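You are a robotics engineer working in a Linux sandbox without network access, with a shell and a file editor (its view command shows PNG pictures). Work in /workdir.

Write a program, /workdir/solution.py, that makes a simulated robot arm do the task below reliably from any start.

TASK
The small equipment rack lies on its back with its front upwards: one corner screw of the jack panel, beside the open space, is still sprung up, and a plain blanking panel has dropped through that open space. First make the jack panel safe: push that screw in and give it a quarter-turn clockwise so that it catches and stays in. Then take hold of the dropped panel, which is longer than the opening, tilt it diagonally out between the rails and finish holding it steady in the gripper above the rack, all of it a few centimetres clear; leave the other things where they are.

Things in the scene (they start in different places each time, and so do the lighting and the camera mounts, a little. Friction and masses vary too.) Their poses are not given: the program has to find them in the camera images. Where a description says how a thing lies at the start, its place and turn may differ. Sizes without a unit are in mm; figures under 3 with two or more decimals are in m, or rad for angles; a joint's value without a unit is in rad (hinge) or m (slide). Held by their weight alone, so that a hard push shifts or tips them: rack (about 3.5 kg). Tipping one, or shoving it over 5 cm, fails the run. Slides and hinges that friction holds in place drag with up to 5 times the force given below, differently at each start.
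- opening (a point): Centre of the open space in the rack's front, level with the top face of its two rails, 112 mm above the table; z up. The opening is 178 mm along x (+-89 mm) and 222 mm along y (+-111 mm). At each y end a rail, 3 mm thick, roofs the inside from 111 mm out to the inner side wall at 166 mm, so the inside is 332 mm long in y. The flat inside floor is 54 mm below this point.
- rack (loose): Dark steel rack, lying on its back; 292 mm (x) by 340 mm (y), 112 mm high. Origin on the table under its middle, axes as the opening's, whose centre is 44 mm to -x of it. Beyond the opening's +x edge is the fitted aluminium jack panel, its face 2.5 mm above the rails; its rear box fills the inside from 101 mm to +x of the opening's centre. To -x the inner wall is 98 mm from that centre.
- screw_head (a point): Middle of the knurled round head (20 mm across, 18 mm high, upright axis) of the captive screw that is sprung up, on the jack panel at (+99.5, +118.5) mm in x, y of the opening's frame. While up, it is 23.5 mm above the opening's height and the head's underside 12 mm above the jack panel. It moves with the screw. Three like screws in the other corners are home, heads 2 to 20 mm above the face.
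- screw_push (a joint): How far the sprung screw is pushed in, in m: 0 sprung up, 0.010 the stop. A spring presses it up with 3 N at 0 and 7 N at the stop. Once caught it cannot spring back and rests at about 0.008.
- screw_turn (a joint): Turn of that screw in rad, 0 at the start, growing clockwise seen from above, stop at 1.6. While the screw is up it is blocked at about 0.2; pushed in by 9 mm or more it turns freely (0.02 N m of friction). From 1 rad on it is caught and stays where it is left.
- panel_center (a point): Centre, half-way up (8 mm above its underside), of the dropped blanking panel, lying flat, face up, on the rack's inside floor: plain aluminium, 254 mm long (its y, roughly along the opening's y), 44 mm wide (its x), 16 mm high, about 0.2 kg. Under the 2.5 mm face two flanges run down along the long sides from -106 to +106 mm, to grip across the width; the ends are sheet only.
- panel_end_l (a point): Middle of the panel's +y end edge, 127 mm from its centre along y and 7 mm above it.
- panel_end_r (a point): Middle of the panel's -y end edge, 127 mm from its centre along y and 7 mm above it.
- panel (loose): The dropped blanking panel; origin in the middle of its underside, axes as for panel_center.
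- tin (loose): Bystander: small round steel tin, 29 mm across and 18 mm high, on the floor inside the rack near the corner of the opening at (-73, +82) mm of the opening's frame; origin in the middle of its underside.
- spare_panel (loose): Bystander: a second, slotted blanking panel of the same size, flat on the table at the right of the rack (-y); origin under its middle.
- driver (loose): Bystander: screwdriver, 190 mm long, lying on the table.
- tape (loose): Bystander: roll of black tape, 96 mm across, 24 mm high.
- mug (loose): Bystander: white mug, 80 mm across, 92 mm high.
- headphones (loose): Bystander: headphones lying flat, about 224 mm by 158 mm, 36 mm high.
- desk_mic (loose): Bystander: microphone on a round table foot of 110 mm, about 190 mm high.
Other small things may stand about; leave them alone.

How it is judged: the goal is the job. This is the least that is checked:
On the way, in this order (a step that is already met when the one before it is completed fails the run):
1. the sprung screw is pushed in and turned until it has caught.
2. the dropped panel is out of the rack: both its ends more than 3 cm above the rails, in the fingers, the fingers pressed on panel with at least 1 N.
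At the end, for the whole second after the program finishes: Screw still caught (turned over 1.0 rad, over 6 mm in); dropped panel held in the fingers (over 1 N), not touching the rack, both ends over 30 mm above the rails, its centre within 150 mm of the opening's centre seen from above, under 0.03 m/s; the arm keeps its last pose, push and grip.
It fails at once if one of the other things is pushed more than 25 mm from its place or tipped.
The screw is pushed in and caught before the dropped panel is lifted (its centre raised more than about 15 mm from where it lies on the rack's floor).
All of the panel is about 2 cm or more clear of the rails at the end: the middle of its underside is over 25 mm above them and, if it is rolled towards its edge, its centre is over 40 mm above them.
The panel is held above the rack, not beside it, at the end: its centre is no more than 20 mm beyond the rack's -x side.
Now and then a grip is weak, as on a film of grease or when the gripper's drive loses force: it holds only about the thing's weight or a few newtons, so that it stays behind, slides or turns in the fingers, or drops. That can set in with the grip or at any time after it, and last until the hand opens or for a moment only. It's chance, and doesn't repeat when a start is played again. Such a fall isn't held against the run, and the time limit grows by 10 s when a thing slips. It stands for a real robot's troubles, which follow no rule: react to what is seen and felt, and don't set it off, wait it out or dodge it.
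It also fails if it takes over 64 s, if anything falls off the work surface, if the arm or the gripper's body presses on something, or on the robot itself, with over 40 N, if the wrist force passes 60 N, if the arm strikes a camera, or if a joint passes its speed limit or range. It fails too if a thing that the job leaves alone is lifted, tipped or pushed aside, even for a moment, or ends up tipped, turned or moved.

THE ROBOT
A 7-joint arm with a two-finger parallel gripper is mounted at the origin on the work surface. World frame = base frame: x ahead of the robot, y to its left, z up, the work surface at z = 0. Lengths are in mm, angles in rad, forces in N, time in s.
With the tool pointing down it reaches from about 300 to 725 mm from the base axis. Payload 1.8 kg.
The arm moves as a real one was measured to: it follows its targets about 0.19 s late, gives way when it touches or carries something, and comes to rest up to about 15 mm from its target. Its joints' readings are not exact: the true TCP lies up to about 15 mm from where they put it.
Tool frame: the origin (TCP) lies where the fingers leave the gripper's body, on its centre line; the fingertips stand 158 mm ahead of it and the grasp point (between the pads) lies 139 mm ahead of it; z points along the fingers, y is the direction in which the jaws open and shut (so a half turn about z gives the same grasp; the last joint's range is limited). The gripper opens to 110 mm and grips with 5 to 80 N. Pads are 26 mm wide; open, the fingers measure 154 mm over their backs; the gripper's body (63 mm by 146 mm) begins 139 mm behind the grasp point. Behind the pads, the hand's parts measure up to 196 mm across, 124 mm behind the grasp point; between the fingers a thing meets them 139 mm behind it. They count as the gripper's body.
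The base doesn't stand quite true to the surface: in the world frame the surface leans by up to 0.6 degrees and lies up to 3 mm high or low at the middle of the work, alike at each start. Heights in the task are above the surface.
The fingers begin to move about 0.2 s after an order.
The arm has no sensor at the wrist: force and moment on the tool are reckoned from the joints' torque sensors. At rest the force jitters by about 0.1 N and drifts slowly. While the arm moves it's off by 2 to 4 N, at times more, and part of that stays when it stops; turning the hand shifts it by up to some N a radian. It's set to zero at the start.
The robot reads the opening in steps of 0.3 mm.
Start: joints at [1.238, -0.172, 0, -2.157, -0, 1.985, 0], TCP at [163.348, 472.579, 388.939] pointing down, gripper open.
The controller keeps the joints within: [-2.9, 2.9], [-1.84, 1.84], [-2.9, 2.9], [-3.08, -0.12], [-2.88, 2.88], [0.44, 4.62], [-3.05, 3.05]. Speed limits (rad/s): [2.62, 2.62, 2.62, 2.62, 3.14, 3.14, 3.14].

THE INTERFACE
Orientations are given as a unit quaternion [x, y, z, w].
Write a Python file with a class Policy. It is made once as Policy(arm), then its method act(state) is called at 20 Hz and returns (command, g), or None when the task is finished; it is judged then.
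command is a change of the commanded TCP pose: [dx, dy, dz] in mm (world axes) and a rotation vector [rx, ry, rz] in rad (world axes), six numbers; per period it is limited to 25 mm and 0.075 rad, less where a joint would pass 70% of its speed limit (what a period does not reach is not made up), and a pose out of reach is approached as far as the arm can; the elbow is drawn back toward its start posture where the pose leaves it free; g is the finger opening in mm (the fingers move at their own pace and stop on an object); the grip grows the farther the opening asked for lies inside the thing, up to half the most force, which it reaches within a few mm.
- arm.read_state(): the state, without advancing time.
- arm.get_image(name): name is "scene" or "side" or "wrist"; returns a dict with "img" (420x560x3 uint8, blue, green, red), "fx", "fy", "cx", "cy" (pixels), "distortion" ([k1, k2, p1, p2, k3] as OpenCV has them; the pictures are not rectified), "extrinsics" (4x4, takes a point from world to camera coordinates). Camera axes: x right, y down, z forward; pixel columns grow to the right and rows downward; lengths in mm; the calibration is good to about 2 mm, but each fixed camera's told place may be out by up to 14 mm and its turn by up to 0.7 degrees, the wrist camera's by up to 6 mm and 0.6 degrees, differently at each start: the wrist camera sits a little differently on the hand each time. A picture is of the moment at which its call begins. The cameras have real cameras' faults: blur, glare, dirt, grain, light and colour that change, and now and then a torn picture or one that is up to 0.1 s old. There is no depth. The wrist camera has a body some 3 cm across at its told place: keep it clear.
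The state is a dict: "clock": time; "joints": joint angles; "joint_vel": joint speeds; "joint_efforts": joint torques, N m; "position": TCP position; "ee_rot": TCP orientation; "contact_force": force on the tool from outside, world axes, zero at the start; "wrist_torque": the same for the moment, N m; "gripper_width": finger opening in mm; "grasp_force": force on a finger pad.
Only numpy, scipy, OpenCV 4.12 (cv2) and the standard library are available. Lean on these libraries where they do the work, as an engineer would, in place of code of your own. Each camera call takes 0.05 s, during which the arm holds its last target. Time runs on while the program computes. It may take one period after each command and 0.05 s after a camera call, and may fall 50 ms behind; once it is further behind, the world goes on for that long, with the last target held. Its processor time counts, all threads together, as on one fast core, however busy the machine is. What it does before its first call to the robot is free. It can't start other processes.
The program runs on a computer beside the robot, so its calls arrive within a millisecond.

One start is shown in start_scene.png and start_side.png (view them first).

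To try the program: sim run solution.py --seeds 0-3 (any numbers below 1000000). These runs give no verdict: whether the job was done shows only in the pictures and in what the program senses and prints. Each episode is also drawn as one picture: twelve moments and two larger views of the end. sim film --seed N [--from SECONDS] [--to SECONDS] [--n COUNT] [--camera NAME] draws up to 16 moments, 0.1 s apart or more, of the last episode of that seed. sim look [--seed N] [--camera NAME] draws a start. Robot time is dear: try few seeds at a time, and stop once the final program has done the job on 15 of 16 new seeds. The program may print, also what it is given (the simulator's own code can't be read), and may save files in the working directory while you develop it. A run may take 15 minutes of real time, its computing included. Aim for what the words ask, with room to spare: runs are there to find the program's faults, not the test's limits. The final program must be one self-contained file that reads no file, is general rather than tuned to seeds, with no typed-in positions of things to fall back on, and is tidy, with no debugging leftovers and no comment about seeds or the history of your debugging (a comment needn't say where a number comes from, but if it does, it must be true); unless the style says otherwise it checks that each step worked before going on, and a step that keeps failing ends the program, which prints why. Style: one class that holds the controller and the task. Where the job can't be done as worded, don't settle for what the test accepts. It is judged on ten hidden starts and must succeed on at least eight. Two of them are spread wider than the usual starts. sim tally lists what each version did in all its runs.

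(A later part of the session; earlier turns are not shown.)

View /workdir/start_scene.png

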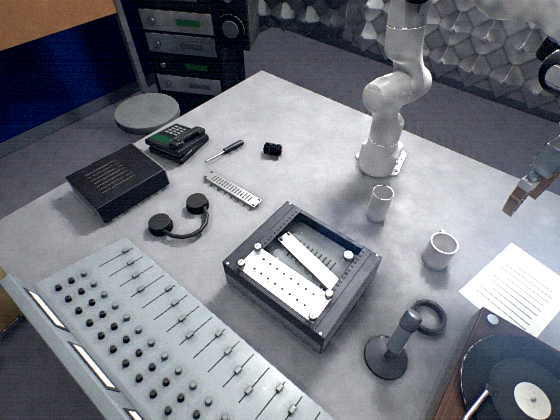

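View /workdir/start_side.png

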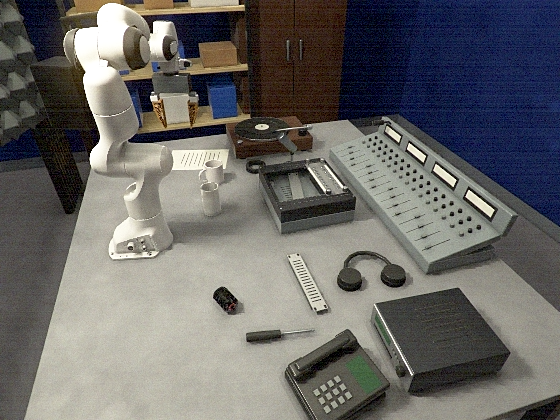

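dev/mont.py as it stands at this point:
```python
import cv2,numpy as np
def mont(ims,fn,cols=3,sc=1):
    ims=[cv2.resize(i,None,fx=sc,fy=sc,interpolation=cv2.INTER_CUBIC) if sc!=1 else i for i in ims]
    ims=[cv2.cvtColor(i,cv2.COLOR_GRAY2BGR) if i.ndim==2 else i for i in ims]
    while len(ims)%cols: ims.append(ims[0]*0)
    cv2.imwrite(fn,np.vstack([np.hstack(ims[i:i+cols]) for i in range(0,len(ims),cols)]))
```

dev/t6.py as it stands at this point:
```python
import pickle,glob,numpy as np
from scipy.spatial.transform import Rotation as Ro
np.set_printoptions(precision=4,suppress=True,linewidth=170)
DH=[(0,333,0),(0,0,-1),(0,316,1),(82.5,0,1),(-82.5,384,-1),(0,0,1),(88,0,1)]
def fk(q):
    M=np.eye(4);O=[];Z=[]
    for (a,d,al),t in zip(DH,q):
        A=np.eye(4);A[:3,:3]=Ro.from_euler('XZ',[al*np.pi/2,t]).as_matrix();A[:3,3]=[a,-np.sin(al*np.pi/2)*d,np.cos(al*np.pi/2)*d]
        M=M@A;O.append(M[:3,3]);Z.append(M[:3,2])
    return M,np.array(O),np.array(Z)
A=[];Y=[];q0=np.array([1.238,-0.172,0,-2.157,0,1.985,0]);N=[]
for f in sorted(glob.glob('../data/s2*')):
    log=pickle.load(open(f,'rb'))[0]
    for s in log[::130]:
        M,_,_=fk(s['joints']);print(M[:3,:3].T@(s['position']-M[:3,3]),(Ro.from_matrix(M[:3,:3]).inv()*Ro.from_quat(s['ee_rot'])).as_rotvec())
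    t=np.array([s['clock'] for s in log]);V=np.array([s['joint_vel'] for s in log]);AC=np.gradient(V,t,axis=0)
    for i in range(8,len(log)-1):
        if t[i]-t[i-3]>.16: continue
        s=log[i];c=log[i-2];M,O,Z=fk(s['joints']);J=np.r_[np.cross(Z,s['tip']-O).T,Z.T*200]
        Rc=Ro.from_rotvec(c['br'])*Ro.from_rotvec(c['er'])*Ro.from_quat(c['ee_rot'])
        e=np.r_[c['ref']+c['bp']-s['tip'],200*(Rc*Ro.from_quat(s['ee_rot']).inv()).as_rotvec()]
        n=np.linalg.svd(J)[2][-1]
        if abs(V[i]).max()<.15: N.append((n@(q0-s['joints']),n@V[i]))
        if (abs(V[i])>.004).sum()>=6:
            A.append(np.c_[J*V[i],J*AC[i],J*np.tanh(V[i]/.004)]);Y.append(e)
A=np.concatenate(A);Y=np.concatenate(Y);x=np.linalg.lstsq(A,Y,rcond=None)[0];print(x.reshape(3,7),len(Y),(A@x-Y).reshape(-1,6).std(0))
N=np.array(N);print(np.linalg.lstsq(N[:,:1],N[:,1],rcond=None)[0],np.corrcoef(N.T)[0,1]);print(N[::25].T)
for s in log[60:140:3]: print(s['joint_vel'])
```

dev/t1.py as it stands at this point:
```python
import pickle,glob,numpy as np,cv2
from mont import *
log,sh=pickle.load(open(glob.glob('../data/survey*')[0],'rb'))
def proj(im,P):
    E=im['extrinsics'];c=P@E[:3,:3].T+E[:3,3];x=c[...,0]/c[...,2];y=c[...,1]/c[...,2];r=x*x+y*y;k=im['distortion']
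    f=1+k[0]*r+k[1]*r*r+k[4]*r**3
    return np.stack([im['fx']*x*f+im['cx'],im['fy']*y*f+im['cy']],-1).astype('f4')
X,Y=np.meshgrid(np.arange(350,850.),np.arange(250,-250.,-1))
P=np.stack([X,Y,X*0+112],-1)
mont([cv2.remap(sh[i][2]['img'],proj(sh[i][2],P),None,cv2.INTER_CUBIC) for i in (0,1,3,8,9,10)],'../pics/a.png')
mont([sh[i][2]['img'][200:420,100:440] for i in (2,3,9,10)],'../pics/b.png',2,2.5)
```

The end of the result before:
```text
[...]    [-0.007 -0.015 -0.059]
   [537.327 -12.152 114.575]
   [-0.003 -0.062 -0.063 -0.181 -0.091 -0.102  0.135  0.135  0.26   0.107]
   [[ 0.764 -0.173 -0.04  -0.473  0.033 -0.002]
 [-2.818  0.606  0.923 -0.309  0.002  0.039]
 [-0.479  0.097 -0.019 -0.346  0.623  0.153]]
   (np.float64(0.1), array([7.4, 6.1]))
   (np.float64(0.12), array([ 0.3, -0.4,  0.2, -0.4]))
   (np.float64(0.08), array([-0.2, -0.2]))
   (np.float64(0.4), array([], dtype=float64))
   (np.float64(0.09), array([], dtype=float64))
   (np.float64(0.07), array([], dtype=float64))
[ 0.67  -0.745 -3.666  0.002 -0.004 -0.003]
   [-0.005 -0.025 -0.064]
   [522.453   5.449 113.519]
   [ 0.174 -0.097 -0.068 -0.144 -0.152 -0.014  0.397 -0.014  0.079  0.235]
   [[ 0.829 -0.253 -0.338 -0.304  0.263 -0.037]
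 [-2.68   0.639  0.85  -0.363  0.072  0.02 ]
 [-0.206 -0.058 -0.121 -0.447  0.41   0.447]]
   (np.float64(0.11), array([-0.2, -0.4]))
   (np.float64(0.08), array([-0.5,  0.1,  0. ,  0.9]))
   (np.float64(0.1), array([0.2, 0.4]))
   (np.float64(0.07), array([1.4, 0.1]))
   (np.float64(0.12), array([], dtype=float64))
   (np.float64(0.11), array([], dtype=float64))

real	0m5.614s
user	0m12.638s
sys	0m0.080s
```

```bash
cd /workdir; cat > solution.py <<'E'
"""Lock the jack panel's captive screw, then tilt the dropped blanking panel out of the rack.

Lengths are in mm and angles in rad. Poses are 4x4 matrices. The "tip" frame is the tool
frame moved to the fingertips; the "rack" frame is the frame of the rack's opening; the
"panel" frame lies in the middle of the panel's top face.
"""
from collections import deque
from types import SimpleNamespace

import cv2
import numpy as np
from scipy.ndimage import map_coordinates, maximum_filter
from scipy.optimize import least_squares
from scipy.spatial.transform import Rotation

cv2.setNumThreads(1)
inv = np.linalg.inv

# Arm: modified Denavit-Hartenberg rows (a, d, alpha) and a model of its give and friction.
PERIOD = 0.05
LAG_STEPS = 4
TIP = 158.0
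LINKS = [(0, 333, 0), (0, 0, -np.pi / 2), (0, 316, np.pi / 2), (82.5, 0, np.pi / 2),
         (-82.5, 384, -np.pi / 2), (0, 0, np.pi / 2), (88, 0, np.pi / 2)]
FLANGE = 107.0
JOINT_STIFFNESS = np.diag([40.0, 30, 50, 25, 35, 25, 10])           # N m / rad
FLANGE_STIFFNESS = np.diag([400.0, 400, 400, 15, 15, 15])           # N / m, N m / rad
JOINT_FRICTION = np.array([0.25, 0.9, 0.25, 0.75, 0.72, 0.55, 0.33])  # N m, on the low side
OPEN = 110.0

# One finger in the tip frame, y counted outwards from its pad: outline segments, and its hull.
FINGER_EDGES = np.array([[(9, 0, 0), (-9, 0, 0)],
                         [(-12.4, 0, -4), (-12.4, 0, -48)], [(-12.4, 0, -48), (-12.4, 0, -96)],
                         [(12.4, 4.5, -8), (12.4, 16, -33)], [(12.4, 16, -33), (12.4, 25.5, -63)]])
FINGER_HULL = np.array([(x, y, z) for x in (-15, 15) for y, z in
                        [(-2, 3), (4, 3), (20, -33), (38, -80), (55, -158), (-2, -158)]], float)

# Rack, in its own frame.
RAIL_HEIGHT = 112.0
OPENING = np.array([89.0, 111.0])
FLOOR = -54.0
SCREW = np.array([99.5, 118.5])
SCREW_TOP, SCREW_TRAVEL = 32.5, 10.0
JACK_HOLES = np.array([(133.5 + 19 * i, 24 * (j - 3.5), 3.5) for i in (-1, 1) for j in range(8)])
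CORNER_BOLTS = np.array([(x, y, 0.0) for x in (-96.7, 184.8) for y in (-155.4, 155.4)])

# Panel, and the planes (height of the top face at y = 0, pitch) in which it can come to rest:
# on the floor, across both rails, or leaning on one rail with its sheet or its flanges.
PANEL_HALF, PANEL_WIDTH, PANEL_HEIGHT = 127.0, 44.0, 16.0
ON_FLOOR = (FLOOR + PANEL_HEIGHT, 0.0)
RESTING_PLANES = [ON_FLOOR, (2.5, 0.0), (16.0, 0.0), (9.5, 0.06), (9.5, -0.06),
                  (-17.7, 0.18), (-17.7, -0.18), (-14.3, 0.27), (-14.3, -0.27)]


def pose(position=(0, 0, 0), rotvec=(0, 0, 0)):
    matrix = np.eye(4)
    matrix[:3, :3] = cv2.Rodrigues(np.array(rotvec, float))[0]
    matrix[:3, 3] = position
    return matrix


def hand_down(position, yaw):
    """Tip pose with the fingers pointing along -z and the camera on the side given by yaw."""
    return pose(position, (0, 0, yaw)) @ pose(rotvec=(np.pi, 0, 0))


def transform(matrix, points):
    return points @ matrix[:3, :3].T + matrix[:3, 3]


def difference(target, start):
    """Shift and rotation vector, in world axes, that take start to target."""
    turn = Rotation.from_matrix(target[:3, :3] @ start[:3, :3].T).as_rotvec()
    return np.r_[target[:3, 3] - start[:3, 3], turn]


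def displaced(start, change):
    moved = pose(start[:3, 3] + change[:3], change[3:])
    moved[:3, :3] = moved[:3, :3] @ start[:3, :3]
    return moved


def project(lens, points):
    pixels = points @ lens.T
    return pixels[..., :2] / pixels[..., 2:]


class Setback(Exception):
    """A step did not work; the message says how."""


class Policy:
    def __init__(self, arm):
        self.arm = arm
        self.state = arm.read_state()
        self.opening = OPEN
        self.target = self.tip_pose()        # where the tip is meant to be
        self.commanded = self.target         # what the arm has been told, corrections included
        self.past_targets = deque([self.target], maxlen=LAG_STEPS + 1)
        self.trim = np.zeros(6)              # integral correction
        self.push = 0.0                      # N that the tip exerts upwards
        self.lens = None                     # wrist camera matrix
        self.told_mount = self.mount = None  # camera from tip, as told and as calibrated
        self.finger_marks = None
        self.rack = None                     # world from rack, as of the latest view
        self.views = deque(maxlen=6)
        self.script = self.run()

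    def act(self, state):
        self.state = state
        try:
            return next(self.script, None)
        except Setback as reason:
            self.say(f"giving up: {reason}")
            return None

    def say(self, text):
        print(f"[{self.state['clock']:5.1f} s] {text}")

    # ------------------------------------------------------------------ the task

    def run(self):
        yield from self.attempt(self.find_rack, 3)
        yield from self.attempt(self.lock_screw, 3)
        yield from self.attempt(self.fetch_panel, 4)
        self.say("done: the screw is caught and the panel is held above the rack")

    def attempt(self, step, tries):
        for _ in range(tries):
            try:
                return (yield from step())
            except Setback as reason:
                self.say(f"{step.__name__}: {reason}")
        raise Setback(f"{step.__name__} failed {tries} times")

    def find_rack(self):
        """Find the rack roughly from afar, then closely, calibrating the wrist camera on the way."""
        self.rack = self.rack_from_afar()
        self.views.clear()
        pictures = [self.snap("wrist")]
        overview = self.rack @ hand_down((35, 0, 150), 0)
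        yield from self.move(displaced(overview, np.r_[0, 0, 10, 0, 0, 0]), speed=300)
        pictures.append(self.snap("wrist"))
        yield from self.move(overview)
        yield from self.settle(3.0)
        pictures.append(self.snap("wrist"))
        self.finger_marks = self.find_fingers(pictures)
        yield from self.look(reach=50)

    def lock_screw(self):
        """Grip the head, push it to its stop, turn it a quarter clockwise and check that it stays."""
        grip_height = SCREW_TOP - 14

        def at_screw(height, turn=0.0):
            return self.rack @ hand_down((*SCREW, height), -turn)

        self.opening = PANEL_WIDTH
        yield from self.move(at_screw(SCREW_TOP + 30))
        yield from self.settle(2.0)
        yield from self.look()
        yield from self.move(at_screw(SCREW_TOP + 6))
        yield from self.settle(1.2)
        yield from self.look()
        turn = 0.0
        try:
            yield from self.move(at_screw(grip_height), speed=30, guard=self.force_guard(12))
            yield from self.settle(1.0)
            yield from self.look()
            yield from self.move(at_screw(grip_height))
            yield from self.settle(0.8)
            yield from self.grip(20.0)
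            start = self.tip_in_rack()[2, 3]
            pushed_in = grip_height - SCREW_TRAVEL - 1
            yield from self.move(at_screw(pushed_in), speed=15, push=-12.0)
            yield from self.hold(0.5, trim=False)
            turn = np.pi / 2 + 0.04
            yield from self.move(at_screw(pushed_in, turn), spin=1.0, push=-12.0)
            yield from self.hold(0.4, trim=False)
            yield from self.move(at_screw(grip_height, turn), speed=20, push=1.0)
            yield from self.hold(0.3, trim=False)
            depth = start - self.tip_in_rack()[2, 3]
        except Setback:
            yield from self.let_go(PANEL_WIDTH, at_screw(SCREW_TOP + 20, turn))
            raise
        yield from self.let_go(PANEL_WIDTH, at_screw(SCREW_TOP + 20, turn))
        yield from self.settle(3.0)
        slot, contrast = self.read_slot((yield from self.look()))
        self.say(f"screw felt {depth:.1f} mm in; slot turned {slot:.2f} rad (contrast {contrast:.3f})")
        if not (slot > 1.25 if contrast > 0.02 else depth > 5.0):
            raise Setback("the screw has not caught")

    def fetch_panel(self):
        """Find the panel, grip it in the middle and bring it out."""
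        panel = yield from self.find_panel()
        in_hand = hand_down((0, 0, 2 - PANEL_HEIGHT), -np.pi / 2)     # panel from tip
        grasp = panel @ in_hand
        above = self.rack @ pose((0, 0, 30 - min(grasp[2, 3], 0))) @ grasp
        room = OPENING[0] - abs(panel[0, 3]) - 23
        opening = self.opening = 2 * np.clip(room, 28, 35)
        yield from self.move(above)
        yield from self.settle(2.0)
        yield from self.look()
        route = []
        try:
            yield from self.move(self.rack @ grasp @ pose((0, 0, -20)), speed=70, guard=self.force_guard(12))
            yield from self.settle(2.0)
            yield from self.move(self.rack @ grasp, speed=35, guard=self.force_guard(12))
            yield from self.settle(1.2)
            if self.tip_in_rack()[2, 3] > grasp[2, 3] + 6:
                raise Setback("the fingers did not get down beside the panel")
            yield from self.grip(PANEL_WIDTH)
            guard = self.carry_guard()
            self.check_panel_in_hand(in_hand)
            for waypoint in self.way_out(panel):
                route.append(self.target)
                yield from self.move(self.rack @ waypoint @ in_hand, speed=55, spin=0.4, push=2.0, guard=guard)
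                yield from self.settle(2.5, guard)
                self.check_panel_in_hand(in_hand)
            yield from self.hold(0.5, guard=guard)
        except Setback:
            if self.state["gripper_width"] > PANEL_WIDTH - 4:
                for waypoint in reversed(route):
                    yield from self.move(waypoint, speed=70, spin=0.5)
            yield from self.let_go(opening, displaced(self.target, np.r_[0, 0, 80, 0, 0, 0]))
            raise

    def find_panel(self):
        self.opening = OPEN
        views = []
        for position in ((60, 55, 85), (-10, -15, 85)):
            yield from self.move(self.rack @ hand_down(position, -np.pi / 2))
            yield from self.settle(4.0)
            views.append((yield from self.look()))
        planes = [pose((0, 0, height), (pitch, 0, 0)) for height, pitch in RESTING_PLANES]
        contrast, strip = max((self.find_strip(views, plane) for plane in planes), key=lambda found: found[0])
        if contrast < 0.02:
            raise Setback("the panel is not to be seen")
        panel = self.find_ends(views, strip)
        self.say(f"panel at {np.round(panel[:3, 3], 1)}, turned {np.round(difference(panel, np.eye(4))[3:], 2)}"
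                 f" (contrast {contrast:.3f})")
        return panel

    @staticmethod
    def way_out(panel):
        """Panel poses: one end deep under its rail, the other up past its own, draw out, level off."""
        rise = panel[2, 1]
        side = -1 if rise > 0.1 else 1       # the side of the end that comes out last

        def low_end_at(y, z, tilt):
            return pose((0, side * y, z), (-side * tilt, 0, 0)) @ pose((0, -side * PANEL_HALF, 0))

        final = pose((0, 0, 75))
        if panel[2, 3] > -5:
            return [pose((0, 0, 25)) @ panel, final]
        drawn_out = [low_end_at(95, -14, 0.3), low_end_at(95, 30, 0.3), final]
        if abs(rise) > 0.1:
            low_end = transform(panel, np.array([0, side * PANEL_HALF, 0]))
            return [low_end_at(side * low_end[1], -31, 0.3)] + drawn_out
        return [pose((0, 0, 13)) @ panel, low_end_at(154, -25, 0), low_end_at(153, -31, 0.3)] + drawn_out

    # ------------------------------------------------------------------ gripping

    def grip(self, width):
        self.opening = width - 12
        yield from self.hold(0.3, trim=False)
        for _ in range(20):
            before = self.state["gripper_width"]
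            yield from self.hold(0.1, trim=False)
            if abs(self.state["gripper_width"] - before) < 0.4 and before < width + 4:
                break
        if abs(self.state["gripper_width"] - width) > 4:
            raise Setback(f"the fingers closed to {self.state['gripper_width']:.1f} mm, not {width:.0f} mm")

    def let_go(self, opening, retreat):
        self.target, self.push, self.opening = self.tip_pose(), 0.0, opening
        yield from self.hold(0.5, trim=False)
        yield from self.move(retreat, speed=80)

    def force_guard(self, limit):
        """A check that fails when the force on the tool has changed by more than limit from now."""
        baseline = self.state["contact_force"].copy()

        def guard():
            force = np.linalg.norm(self.state["contact_force"] - baseline)
            if force > limit:
                raise Setback(f"met something with {force:.0f} N")
        return guard

    def carry_guard(self):
        check_force = self.force_guard(14)

        def guard():
            if self.state["gripper_width"] < PANEL_WIDTH - 4:
                raise Setback("the panel has slipped out of the fingers")
            check_force()
        return guard

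    def check_panel_in_hand(self, in_hand):
        view = self.snap("wrist")
        view.from_rack = self.mount @ inv(view.tip) @ self.rack
        expected = self.tip_in_rack() @ inv(in_hand)
        found = [(self.find_strip([view], expected @ pose((0, 0, -drop), (pitch, 0, 0)), span=(8, 0.04))[0], drop, pitch)
                 for drop in (-4, 0, 4, 8, 12) for pitch in (-0.3, -0.2, -0.1, 0, 0.1, 0.2, 0.3)]
        self.say(f"in hand {np.round(max(found), 3)}")

    # ------------------------------------------------------------------ motion

    def tip_pose(self):
        tool = pose(self.state["position"], Rotation.from_quat(self.state["ee_rot"]).as_rotvec())
        return tool @ pose((0, 0, TIP))

    def tip_in_rack(self):
        return inv(self.rack) @ self.tip_pose()

    def jacobians(self, tip):
        """Jacobians of the tip and of the flange, in metres."""
        link, origins, axes = np.eye(4), [], []
        for (a, d, alpha), angle in zip(LINKS, self.state["joints"]):
            link = link @ pose((a, 0, 0), (alpha, 0, 0)) @ pose((0, 0, d), (0, 0, angle))
            origins.append(link[:3, 3])
            axes.append(link[:3, 2])
        origins, axes = np.array(origins), np.array(axes)
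        return [np.c_[np.cross(axes, point - origins) / 1000, axes].T
                for point in (tip[:3, 3], origins[-1] + FLANGE * axes[-1])]

    def step(self, trim=True):
        """One period's command: the target, offset to overcome joint friction and to exert the push."""
        tip = self.tip_pose()
        self.past_targets.append(self.target)
        recent = difference(self.target, self.past_targets[0])
        if trim and np.linalg.norm(recent[:3]) < 10 and np.linalg.norm(recent[3:]) < 0.05:
            limit = np.repeat([8.0, 0.02], 3)
            self.trim = np.clip(self.trim + 0.08 * difference(self.past_targets[0], tip), -limit, limit)
        at_tip, at_flange = self.jacobians(tip)
        units = np.repeat([1000.0, 1.0], 3)
        joint_error = np.linalg.pinv(at_tip) @ (difference(self.target, tip) / units)
        torque = JOINT_FRICTION * np.tanh(joint_error / 0.003) + at_tip[2] * self.push
        stiffness = JOINT_STIFFNESS + at_flange.T @ FLANGE_STIFFNESS @ at_flange
        offset = at_tip @ np.linalg.solve(stiffness, torque) * units
        wanted = displaced(self.target, offset + self.trim)
        to_tool = pose((0, 0, -TIP))
        command = difference(wanted @ to_tool, self.commanded @ to_tool)
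        command /= max(1.0, np.linalg.norm(command[:3]) / 24, np.linalg.norm(command[3:]) / 0.07)
        self.commanded = displaced(self.commanded @ to_tool, command) @ inv(to_tool)
        return command, self.opening

    def move(self, goal, speed=150.0, spin=0.85, push=0.0, guard=None):
        """Move the tip smoothly on a straight line; speed and spin are means, push is the final push."""
        start, first_push = self.target, self.push
        change = difference(goal, start)
        duration = max(0.25, np.linalg.norm(change[:3]) / speed, np.linalg.norm(change[3:]) / spin)
        for phase in np.linspace(0, 1, int(np.ceil(duration / PERIOD)) + 1)[1:]:
            share = phase * phase * (3 - 2 * phase)
            self.target = displaced(start, share * change)
            self.push = first_push + share * (push - first_push)
            yield self.step(trim=min(push, first_push) >= 0)
            if guard:
                guard()

    def hold(self, duration, trim=True, guard=None):
        for _ in range(round(duration / PERIOD)):
            yield self.step(trim)
            if guard:
                guard()

    def settle(self, tolerance, guard=None):
        """Wait, at most 1.5 s, until the tip is at rest within tolerance of its target."""
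        for _ in range(15):
            before = self.tip_pose()
            yield from self.hold(0.1, guard=guard)
            tip = self.tip_pose()
            error = difference(self.target, tip)
            if (np.linalg.norm(error[:3]) < tolerance and np.linalg.norm(error[3:]) < 0.008 * tolerance
                    and np.linalg.norm(difference(tip, before)[:3]) < 0.4 * tolerance):
                return

    # ------------------------------------------------------------------ pictures

    def snap(self, camera):
        """An undistorted picture with its log brightness and, for the wrist, the pixels the fingers leave free."""
        self.state = self.arm.read_state()
        shot = self.arm.get_image(camera)
        lens = np.array([[shot["fx"], 0, shot["cx"]], [0, shot["fy"], shot["cy"]], [0, 0, 1]])
        colour = cv2.undistort(shot["img"], lens, np.asarray(shot["distortion"], float))
        view = SimpleNamespace(colour=colour, lens=lens, from_world=np.asarray(shot["extrinsics"]),
                               grey=np.log(cv2.cvtColor(colour, cv2.COLOR_BGR2GRAY).astype(np.float32) + 20),
                               free=np.zeros(colour.shape[:2], np.uint8), tip=self.tip_pose())
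        view.free[4:-4, 4:-4] = 1
        if camera == "wrist":
            if self.mount is None:
                self.lens = lens
                self.told_mount = self.mount = view.from_world @ view.tip
            for hull in self.both_fingers(FINGER_HULL, self.state["gripper_width"]):
                outline = project(lens, transform(self.mount, hull))
                cv2.fillConvexPoly(view.free, cv2.convexHull(outline.astype(np.int32)), 0)
        return view

    @staticmethod
    def both_fingers(points, opening):
        return np.array([(points + (0, opening / 2, 0)) * (1, side, 1) for side in (1, -1)])

    @staticmethod
    def rectify(view, from_plane, corner, shape, scale=1.0):
        """Brightness and validity on a grid (rows y, columns x) that starts at corner of a plane z = 0."""
        grid = np.array([[scale, 0, corner[0]], [0, scale, corner[1]], [0, 0, 1]])
        homography = view.lens @ from_plane[:3, [0, 1, 3]] @ grid
        flags = cv2.INTER_LINEAR | cv2.WARP_INVERSE_MAP
        grey = cv2.warpPerspective(view.grey, homography, shape[::-1], flags=flags, borderMode=cv2.BORDER_REPLICATE)
        return grey, cv2.warpPerspective(view.free, homography, shape[::-1], flags=flags) > 0

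    # ------------------------------------------------------------------ seeing the rack

    def rack_from_afar(self):
        """Match the dark frame with its bright jack panel in both fixed cameras, over the arm's reach."""
        scale, corner, half = 6.0, np.array([100.0, -600.0]), 38
        maps = []
        for camera in ("scene", "side"):
            view = self.snap(camera)
            view.grey = cv2.GaussianBlur(view.grey, (0, 0), 1)
            maps.append(self.rectify(view, view.from_world @ pose((0, 0, RAIL_HEIGHT)), corner, (200, 150), scale)[0])
        u, v = np.meshgrid(*[np.arange(-half, half + 1) * scale] * 2)
        found = []
        for yaw in np.radians(np.arange(-60, 61, 4)):
            x, y = np.cos(yaw) * u + np.sin(yaw) * v + 44, np.cos(yaw) * v - np.sin(yaw) * u
            face = (abs(x - 44) < 146) & (abs(y) < 170) & ~((abs(x) < OPENING[0]) & (abs(y) < OPENING[1]))
            jack = (abs(x - 133) < 44) & (abs(y) < 127)
            score = sum(np.nan_to_num(cv2.matchTemplate(grey, jack.astype(np.float32), cv2.TM_CCOEFF_NORMED,
                                                        mask=face.astype(np.float32)), posinf=0, neginf=0)
                        for grey in maps) / len(maps)
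            _, best, _, cell = cv2.minMaxLoc(score)
            found.append((best, yaw, cell))
        best, yaw, cell = max(found)
        if best < 0.35:
            raise Setback("the rack is not to be seen")
        middle = corner + (np.array(cell) + half) * scale
        return pose((*middle, RAIL_HEIGHT), (0, 0, yaw)) @ pose((-44, 0, 0))

    def find_fingers(self, pictures):
        """A point and the outward normal of each outline segment of the open, orange fingers."""
        colour = np.mean([picture.colour for picture in pictures], axis=0)
        orange = colour[..., 2] - colour[..., :2].mean(axis=2)
        ends = project(self.lens, transform(self.told_mount, self.both_fingers(FINGER_EDGES, OPEN)))
        outward = ends.mean(axis=2) - ends.mean(axis=(1, 2))[:, None]
        ends, outward = ends.reshape(-1, 2, 2), outward.reshape(-1, 2)
        along = ends[:, 1] - ends[:, 0]
        normals = along[:, ::-1] * (1, -1) / np.linalg.norm(along, axis=1, keepdims=True)
        normals *= np.sign((normals * outward).sum(axis=1, keepdims=True))
        offsets = np.arange(-30, 30.1, 0.25)
        samples = (ends[:, None, None, 0] + along[:, None, None] * np.linspace(0.1, 0.9, 16)[:, None, None]
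                   + normals[:, None, None] * offsets[:, None])
        profiles = map_coordinates(orange, [samples[..., 1], samples[..., 0]], order=1, mode="nearest").mean(axis=1)
        drops, offsets = profiles[:, :-12] - profiles[:, 12:], offsets[6:-6]
        shifts = np.mgrid[-18:19, -18:19].reshape(2, -1).T
        scores = sum(np.interp(shifts @ normal, offsets, maximum_filter(drop, 13)) for normal, drop in zip(normals, drops))
        near = abs(offsets - (normals @ shifts[scores.argmax()])[:, None]) < 5
        best = offsets[np.where(near, drops, -np.inf).argmax(axis=1)]
        return ends.mean(axis=1) + normals * best[:, None], normals

    def look(self, reach=11):
        """Take a wrist picture and update the rack's pose and the camera's mount from it."""
        for _ in range(3):
            view = self.snap("wrist")
            if self.find_rack_marks(view, reach) and self.adjust(view):
                return view
            yield from self.hold(0.15)
        raise Setback("the jack panel's holes are not to be seen")

    @staticmethod
    def spots(grey, valid, size, strength):
        """Centres, as x + iy, of round dark spots."""
        smooth = cv2.GaussianBlur(grey, (0, 0), size)
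        xx, yy, xy = (cv2.Sobel(smooth, cv2.CV_32F, i, j, scale=0.25) for i, j in ((2, 0), (0, 2), (1, 1)))
        response = (xx + yy) / 2 - np.hypot((xx - yy) / 2, xy)
        valid = cv2.erode(valid.astype(np.uint8), np.ones((7, 7)), borderValue=0) > 0
        y, x = np.nonzero((response == cv2.dilate(response, np.ones((9, 9)))) & (response > strength) & valid)

        def vertex(before, after):
            return (after - before) / (4 * response[y, x] - 2 * before - 2 * after + 1e-9)
        return x + vertex(response[y, x - 1], response[y, x + 1]) + 1j * (y + vertex(response[y - 1, x], response[y + 1, x]))

    def find_rack_marks(self, view, reach):
        """Pair the jack holes and corner bolts with spots within reach of where they are expected."""
        from_face = self.mount @ inv(view.tip) @ self.rack @ pose((0, 0, JACK_HOLES[0, 2]))
        grey, valid = self.rectify(view, from_face, (-160, -220), (440, 400))
        dark = self.spots(grey, valid, 1.5, 0.008) - (160 + 220j)
        bright = np.append(self.spots(-grey, valid, 2.2, 0.008) - (160 + 220j), 1e4)
        holes, bolts = JACK_HOLES[:, :2] @ (1, 1j), CORNER_BOLTS[:, :2] @ (1, 1j)
        middle = holes.mean()
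        dark = dark[(abs((dark - middle).real) < 25 + reach) & (abs((dark - middle).imag) < 95 + reach)]
        if len(dark) < 6:
            return False

        def agreement(marks, seen, tolerance):
            return np.maximum(0, 1 - (abs(marks[..., None] - seen).min(axis=-1) / tolerance) ** 2).sum(axis=-1)

        best, guess = 0, holes
        latitude = 3 if reach > 12 else 1
        for scale in 1 + 0.02 * np.arange(-latitude, latitude + 1):
            for turn in 0.02 * np.arange(-2 * latitude + 1, 2 * latitude):
                near, far = ((marks - middle) * scale * np.exp(1j * turn) + middle for marks in (holes, bolts))
                shifts = (dark[:, None] - near[[2, 4, 11, 13]]).ravel()
                shifts = np.append(shifts[abs(shifts) < reach], 0)[:, None]
                scores = agreement(near + shifts, dark, 3) + agreement(far + shifts, bright, 10)
                if scores.max() > best:
                    best, guess = scores.max(), near + shifts[scores.argmax()]
        hole_spots = dark[abs(guess[:, None] - dark).argmin(axis=1)]
        hole_seen = abs(hole_spots - guess) < 2.5
        if hole_seen.sum() < 6:
            return False
        guess = np.polyval(np.polyfit(holes[hole_seen], hole_spots[hole_seen], 1), bolts)
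        bolt_spots = bright[abs(guess[:, None] - bright).argmin(axis=1)]
        seen = np.r_[hole_seen, abs(bolt_spots - guess) < 6]
        spots = np.r_[hole_spots, bolt_spots][seen]
        view.marks = np.r_[JACK_HOLES, CORNER_BOLTS][seen]
        view.pixels = project(self.lens, transform(from_face, np.c_[spots.real, spots.imag, 0 * spots.real]))
        view.rack_position = self.rack[:3, 3]
        return True

    def adjust(self, view):
        """Fit the mount and the rack's turn to the recent views, and the rack's place to each of them.

        The joint readings err differently from pose to pose, so each view may place the rack a little differently.
        """
        views = [*self.views, view]
        edges = self.both_fingers(FINGER_EDGES, OPEN).reshape(-1, 2, 3)
        edge_points, edge_normals = self.finger_marks
        owner = np.concatenate([np.full(len(each.marks), i) for i, each in enumerate(views)])
        marks, pixels = (np.concatenate([getattr(each, key) for each in views]) for key in ("marks", "pixels"))
        to_tip = np.array([inv(each.tip) for each in views])[owner]

        def mark_errors(x):
            world = transform(pose(rotvec=x[6:9]), marks) + x[9:].reshape(-1, 3)[owner]
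            in_tip = np.einsum("nij,nj->ni", to_tip[:, :3, :3], world) + to_tip[:, :3, 3]
            return project(self.lens, transform(self.told_mount @ pose(x[:3], x[3:6]), in_tip)) - pixels

        def residuals(x):
            outline = project(self.lens, transform(self.told_mount @ pose(x[:3], x[3:6]), edges)).mean(axis=1)
            return np.r_[mark_errors(x).ravel() / 0.5, ((outline - edge_points) * edge_normals).sum(axis=1) / 0.6,
                         x[:3] / 5, x[3:6] / 0.005, x[6:8] / 0.02, np.diff(x[9:].reshape(-1, 3), axis=0).ravel() / 2]

        start = np.r_[difference(inv(self.told_mount) @ self.mount, np.eye(4)), difference(self.rack, np.eye(4))[3:],
                      np.ravel([each.rack_position for each in views])]
        x = least_squares(residuals, start, loss="soft_l1", x_scale="jac", ftol=1e-3, max_nfev=20).x
        if np.median(np.linalg.norm(mark_errors(x)[owner == owner[-1]], axis=1)) > 1.2:
            return False
        self.mount, self.rack = self.told_mount @ pose(x[:3], x[3:6]), pose(x[-3:], x[6:9])
        view.rack_position, view.from_rack = x[-3:], self.mount @ inv(view.tip) @ self.rack
        self.views.append(view)
        return True

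    def read_slot(self, view):
        """Clockwise turn of the slot in the screw's head from the rack's x, and how clearly it shows."""
        found = []
        for turn in np.arange(-0.6, 2.5, 0.08):
            head = view.from_rack @ pose((*SCREW, SCREW_TOP - 5), (0, 0, -turn))
            grey, _ = self.rectify(view, head, (-6, -6), (25, 25), 0.5)
            groove = np.minimum(grey[:-10], grey[10:]) - grey[5:-5]
            found.append((np.percentile(groove, 35, axis=1).max(), turn))
        contrast, turn = max(found)
        return turn, contrast

    # ------------------------------------------------------------------ seeing the panel

    def through_opening(self, view, plane, corner, shape):
        """Like rectify for a plane given in the rack's frame, leaving out what the rack's face hides."""
        grey, valid = self.rectify(view, view.from_rack @ plane, corner, shape)
        y, x = np.indices(shape)
        points = transform(plane, np.stack([x + corner[0], y + corner[1], 0 * x], axis=-1))
        eye = inv(view.from_rack)[:3, 3]
        crossing = eye[:2] + (points[..., :2] - eye[:2]) * eye[2] / (eye[2] - points[..., 2:])
        return grey, valid & ((points[..., 2] > 0) | (abs(crossing) < OPENING - 2).all(axis=-1))

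    def find_strip(self, views, plane, span=(66, 0.6)):
        """Contrast and frame of the best bright strip of the panel's width in a plane, within span (x, yaw)."""
        half = int(span[0] + 120 * span[1] + 30)
        rows = np.arange(-120, 120) + 0.0
        edges, weight = 0, 0
        for view in views:
            grey, valid = self.through_opening(view, plane, (-half, rows[0]), (len(rows), 2 * half + 1))
            valid = cv2.erode(valid.astype(np.uint8), np.ones((1, 5)))
            edges = edges + np.tanh(cv2.Sobel(grey, cv2.CV_32F, 1, 0, scale=1 / 8) / 0.12) * 0.12 * valid
            weight = weight + valid.astype(np.float32)
        columns, middles = np.arange(-half, half + 1), np.arange(-span[0], span[0], 0.25)
        found = []
        for yaw in np.arange(-span[1], span[1], 0.008):
            shear = np.array([[1, -np.tan(yaw), -np.tan(yaw) * rows[0]], [0, 1, 0]])
            total, count = (cv2.warpAffine(image, shear, edges.shape[::-1], flags=cv2.INTER_LINEAR | cv2.WARP_INVERSE_MAP)
                            .sum(axis=0) for image in (edges, weight))
            mean = total / np.maximum(count, 80 * len(views))
            left, right = (np.maximum(0, -side * np.interp(middles + side * PANEL_WIDTH / 2 / np.cos(yaw), columns, mean))
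                           for side in (-1, 1))
            score = np.sqrt(left * right)
            found.append((score.max(), middles[score.argmax()], yaw))
        contrast, x, yaw = max(found)
        return contrast, plane @ pose((x, 0, 0), (0, 0, yaw))

    def find_ends(self, views, strip):
        """Slide the strip's frame to the panel's middle, going by the two dark slots at each of its ends."""
        shifts = np.arange(-60, 61)
        scores = np.zeros(len(shifts))
        for view in views:
            grey, valid = self.through_opening(view, strip, (-20, -200), (401, 41))
            slots = np.maximum(grey[:, 4:9].mean(axis=1), grey[:, 32:37].mean(axis=1))
            darkness = np.where(valid.all(axis=1), np.clip(grey[:, 15:26].mean(axis=1) - slots, -0.3, 0.6), 0)
            matched = np.convolve(darkness, np.ones(9) / 9, "same")
            scores += matched[200 + shifts - 119] + matched[200 + shifts + 119]
        if scores.max() < 0.06:
            raise Setback("neither end of the panel is to be seen")
        return strip @ pose((0, shifts[scores.argmax()], 0))
E
cat > dev/off.py <<'E'
import sys,pickle,glob,time,numpy as np,cv2
sys.path.insert(0,'/workdir')
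from solution import *
from mont import mont
np.set_printoptions(precision=3,suppress=True,linewidth=170)
class Arm:
    def read_state(s): return s.cur[1]
    def get_image(s,n):
        if n!='wrist': return next(x[2] for x in s.sh if x[0]==n)
        return s.cur[2]
def drain(g):
    try:
        while 1: next(g)
    except StopIteration as e: return e.value
if __name__=='__main__':
  vis=[]
  for f in sorted(glob.glob('../data/s2*')):
    _,sh,_=pickle.load(open(f,'rb'));a=Arm();a.sh=sh;W=[x for x in sh if x[0]=='wrist'];a.cur=W[0];p=Policy(a)
    t=time.time();p.rack=p.rack_from_afar();print('afar',time.time()-t)
    pics=[]
    for a.cur in (W[0],W[1],W[1]): pics.append(p.snap('wrist'))
    t=time.time();p.finger_marks=p.find_fingers(pics);print('fing',time.time()-t);V=[]
    for i,a.cur in enumerate(W[1:]):
        t=time.time();v=drain(p.look(50 if i==0 else 11));V.append(v)
        o=project(p.lens,transform(p.mount,p.both_fingers(FINGER_EDGES,OPEN).reshape(-1,2,3))).mean(1)
        print(len(v.marks),difference(p.rack,np.eye(4)),difference(inv(p.told_mount)@p.mount,np.eye(4)),np.round(p.read_slot(v),3),round(time.time()-t,3))
    print(((o-p.finger_marks[0])*p.finger_marks[1]).sum(1))
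    for vs in ([V[3],V[4]],[V[0],V[5]]):
      t=time.time();r=[p.find_strip(vs,pose((0,0,h),(q,0,0))) for h,q in RESTING_PLANES];print(np.array([x[0] for x in r]),time.time()-t)
      pn=p.find_ends(vs,r[0][1]);print(difference(pn,np.eye(4)))
      for v in vs:
        g,val=p.through_opening(v,pn,(-35,-150),(301,71));g=np.uint8(np.clip(np.exp(g)-20,0,255));g=cv2.resize(cv2.cvtColor(g,8),None,fx=3,fy=3,interpolation=2)
        g[...,2][cv2.resize(np.uint8(val),None,fx=3,fy=3)==0]=150
        cv2.rectangle(g,(13*3+1,23*3+1),(57*3+1,277*3+1),(0,255,0));vis.append(g)
  mont(vis[:8],'../pics/a.png',8);mont(vis[8:],'../pics/b.png',8)
E
cd dev; OMP_NUM_THREADS=1 python3 off.py
```

```text
afar 0.22986388206481934
fing 0.008566141128540039
14 [451.191 -73.99  116.038  -0.002  -0.005  -0.2  ] [-1.697 -4.979 -0.613  0.002  0.    -0.001] [-0.12   0.089] 0.034
13 [451.251 -70.138 115.719  -0.008  -0.013  -0.2  ] [-1.764 -4.956 -0.514  0.001 -0.001 -0.   ] [-0.04   0.138] 0.022
17 [450.522 -68.946 115.28   -0.005  -0.016  -0.197] [-1.858 -4.915 -0.199  0.001 -0.002 -0.   ] [-0.04   0.121] 0.025
19 [450.83  -69.632 114.466  -0.007  -0.016  -0.197] [-1.815 -4.945 -0.266  0.001 -0.001 -0.   ] [ 2.44  -0.006] 0.025
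10 [451.137 -68.636 115.201  -0.007  -0.017  -0.198] [-1.811 -4.969 -0.312  0.002 -0.001 -0.   ] [ 1.88  -0.011] 0.025
12 [450.684 -70.532 115.813  -0.008  -0.017  -0.197] [-1.926 -4.95   0.07   0.002 -0.001 -0.   ] [-0.04   0.139] 0.029
[ 0.509 -0.574 -0.422  0.015 -1.718  1.287 -0.832 -1.247 -0.168 -1.439]
[0.074 0.023 0.015 0.019 0.017 0.053 0.043 0.049 0.038] 0.7992026805877686
[  9.909  13.803 -38.      0.      0.      0.168]
[0.075 0.038 0.027 0.032 0.033 0.061 0.064 0.058 0.06 ] 0.7538487911224365
[ 10.409  13.803 -38.      0.      0.      0.168]
afar 0.22272872924804688
fing 0.009960651397705078
15 [532.424  80.476 114.371  -0.012  -0.024  -0.138] [-3.125  0.074  0.613 -0.004  0.     0.002] [0.04  0.038] 0.026
12 [530.338  82.912 114.402  -0.011  -0.021  -0.135] [-3.095  0.189  0.335 -0.004 -0.001  0.004] [0.12  0.097] 0.02
15 [529.23   84.432 115.007  -0.005  -0.027  -0.134] [-3.287  0.109  0.814 -0.003 -0.003  0.003] [0.04  0.144] 0.022
17 [530.287  84.363 113.92   -0.006  -0.026  -0.134] [-3.336  0.078  1.009 -0.004 -0.003  0.004] [-0.12  0.  ] 0.022
12 [530.588  85.449 116.165  -0.005  -0.022  -0.135] [-3.305  0.126  0.786 -0.006 -0.003  0.003] [0.04  0.003] 0.026
9 [530.98   83.343 115.658  -0.005  -0.022  -0.135] [-3.403  0.12   1.087 -0.006 -0.004  0.003] [0.04  0.135] 0.025
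[ 2.055 -0.803 -0.801 -0.082 -1.765  0.603 -0.404 -1.113 -0.169 -1.159]
[0.061 0.019 0.014 0.016 0.019 0.041 0.034 0.037 0.029] 0.7792723178863525
[ -6.435   9.784 -38.      0.      0.     -0.208]
[0.059 0.025 0.023 0.023 0.024 0.042 0.044 0.04  0.042] 0.7793927192687988
[ -6.228  10.763 -38.      0.      0.     -0.208]
afar 0.2290356159210205
fing 0.009868383407592773
13 [537.943 -16.683 115.507  -0.003  -0.004  -0.064] [ 2.039 -0.98   3.428 -0.002 -0.001 -0.012] [0.12  0.103] 0.029
11 [537.001 -12.804 115.69   -0.009  -0.009  -0.062] [ 1.961 -0.905  3.518 -0.001 -0.002 -0.009] [0.04  0.106] 0.021
16 [536.157 -11.186 115.446  -0.007  -0.012  -0.061] [ 1.845 -0.925  3.605 -0.    -0.003 -0.008] [0.04  0.133] 0.023
14 [536.759 -11.398 115.208  -0.007  -0.013  -0.06 ] [ 1.808 -0.926  3.637  0.    -0.004 -0.007] [ 1.64  -0.003] 0.02
10 [537.127 -11.128 116.208  -0.007  -0.013  -0.06 ] [ 1.844 -0.935  3.637  0.    -0.003 -0.007] [ 1.8   -0.036] 0.024
10 [537.32  -12.973 115.991  -0.007  -0.013  -0.059] [ 1.737 -0.943  3.701  0.001 -0.003 -0.007] [-0.04   0.166] 0.024
[ 0.495 -0.697 -1.032 -1.144 -2.28   0.422 -0.713 -0.119  1.45  -1.376]
[0.082 0.031 0.021 0.028 0.024 0.057 0.048 0.05  0.042] 0.7762515544891357
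[-11.282   5.957 -38.      0.      0.     -0.12 ]
[0.079 0.039 0.031 0.035 0.034 0.066 0.071 0.063 0.064] 0.7690277099609375
[-11.468   6.956 -38.      0.      0.     -0.112]
afar 0.22950220108032227
fing 0.009102344512939453
12 [522.862   1.267 116.323  -0.007  -0.008  -0.069] [ 1.226 -0.966 -2.359  0.001  0.    -0.003] [-0.04   0.049] 0.029
11 [521.875   5.37  117.967  -0.007  -0.009  -0.066] [ 1.128 -0.908 -2.137  0.001 -0.002 -0.002] [-0.04   0.128] 0.026
15 [521.165   6.549 116.788  -0.004  -0.015  -0.064] [ 1.016 -0.939 -1.888  0.002 -0.003 -0.002] [0.04  0.135] 0.022
17 [522.198   6.226 115.984  -0.004  -0.016  -0.064] [ 0.992 -0.967 -1.811  0.003 -0.003 -0.002] [0.12  0.015] 0.022
12 [522.638   6.86  116.545  -0.006  -0.016  -0.065] [ 1.028 -1.015 -1.889  0.004 -0.002 -0.002] [1. 0.] 0.023
9 [522.371   4.723 117.521  -0.006  -0.017  -0.065] [ 0.912 -1.023 -1.47   0.004 -0.003 -0.002] [-0.04   0.098] 0.031
[ 0.982 -0.68  -0.788 -0.352 -2.341  1.31  -0.799 -0.53   0.068 -0.982]
[0.081 0.026 0.023 0.02  0.024 0.054 0.045 0.052 0.045] 0.7831919193267822
[ 24.776  -3.994 -38.      0.      0.     -0.056]
[0.075 0.035 0.028 0.029 0.029 0.057 0.057 0.054 0.052] 0.7550106048583984
[ 24.026  -3.994 -38.      0.      0.     -0.056]
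```

View /workdir/pics/a.png

View /workdir/pics/b.png

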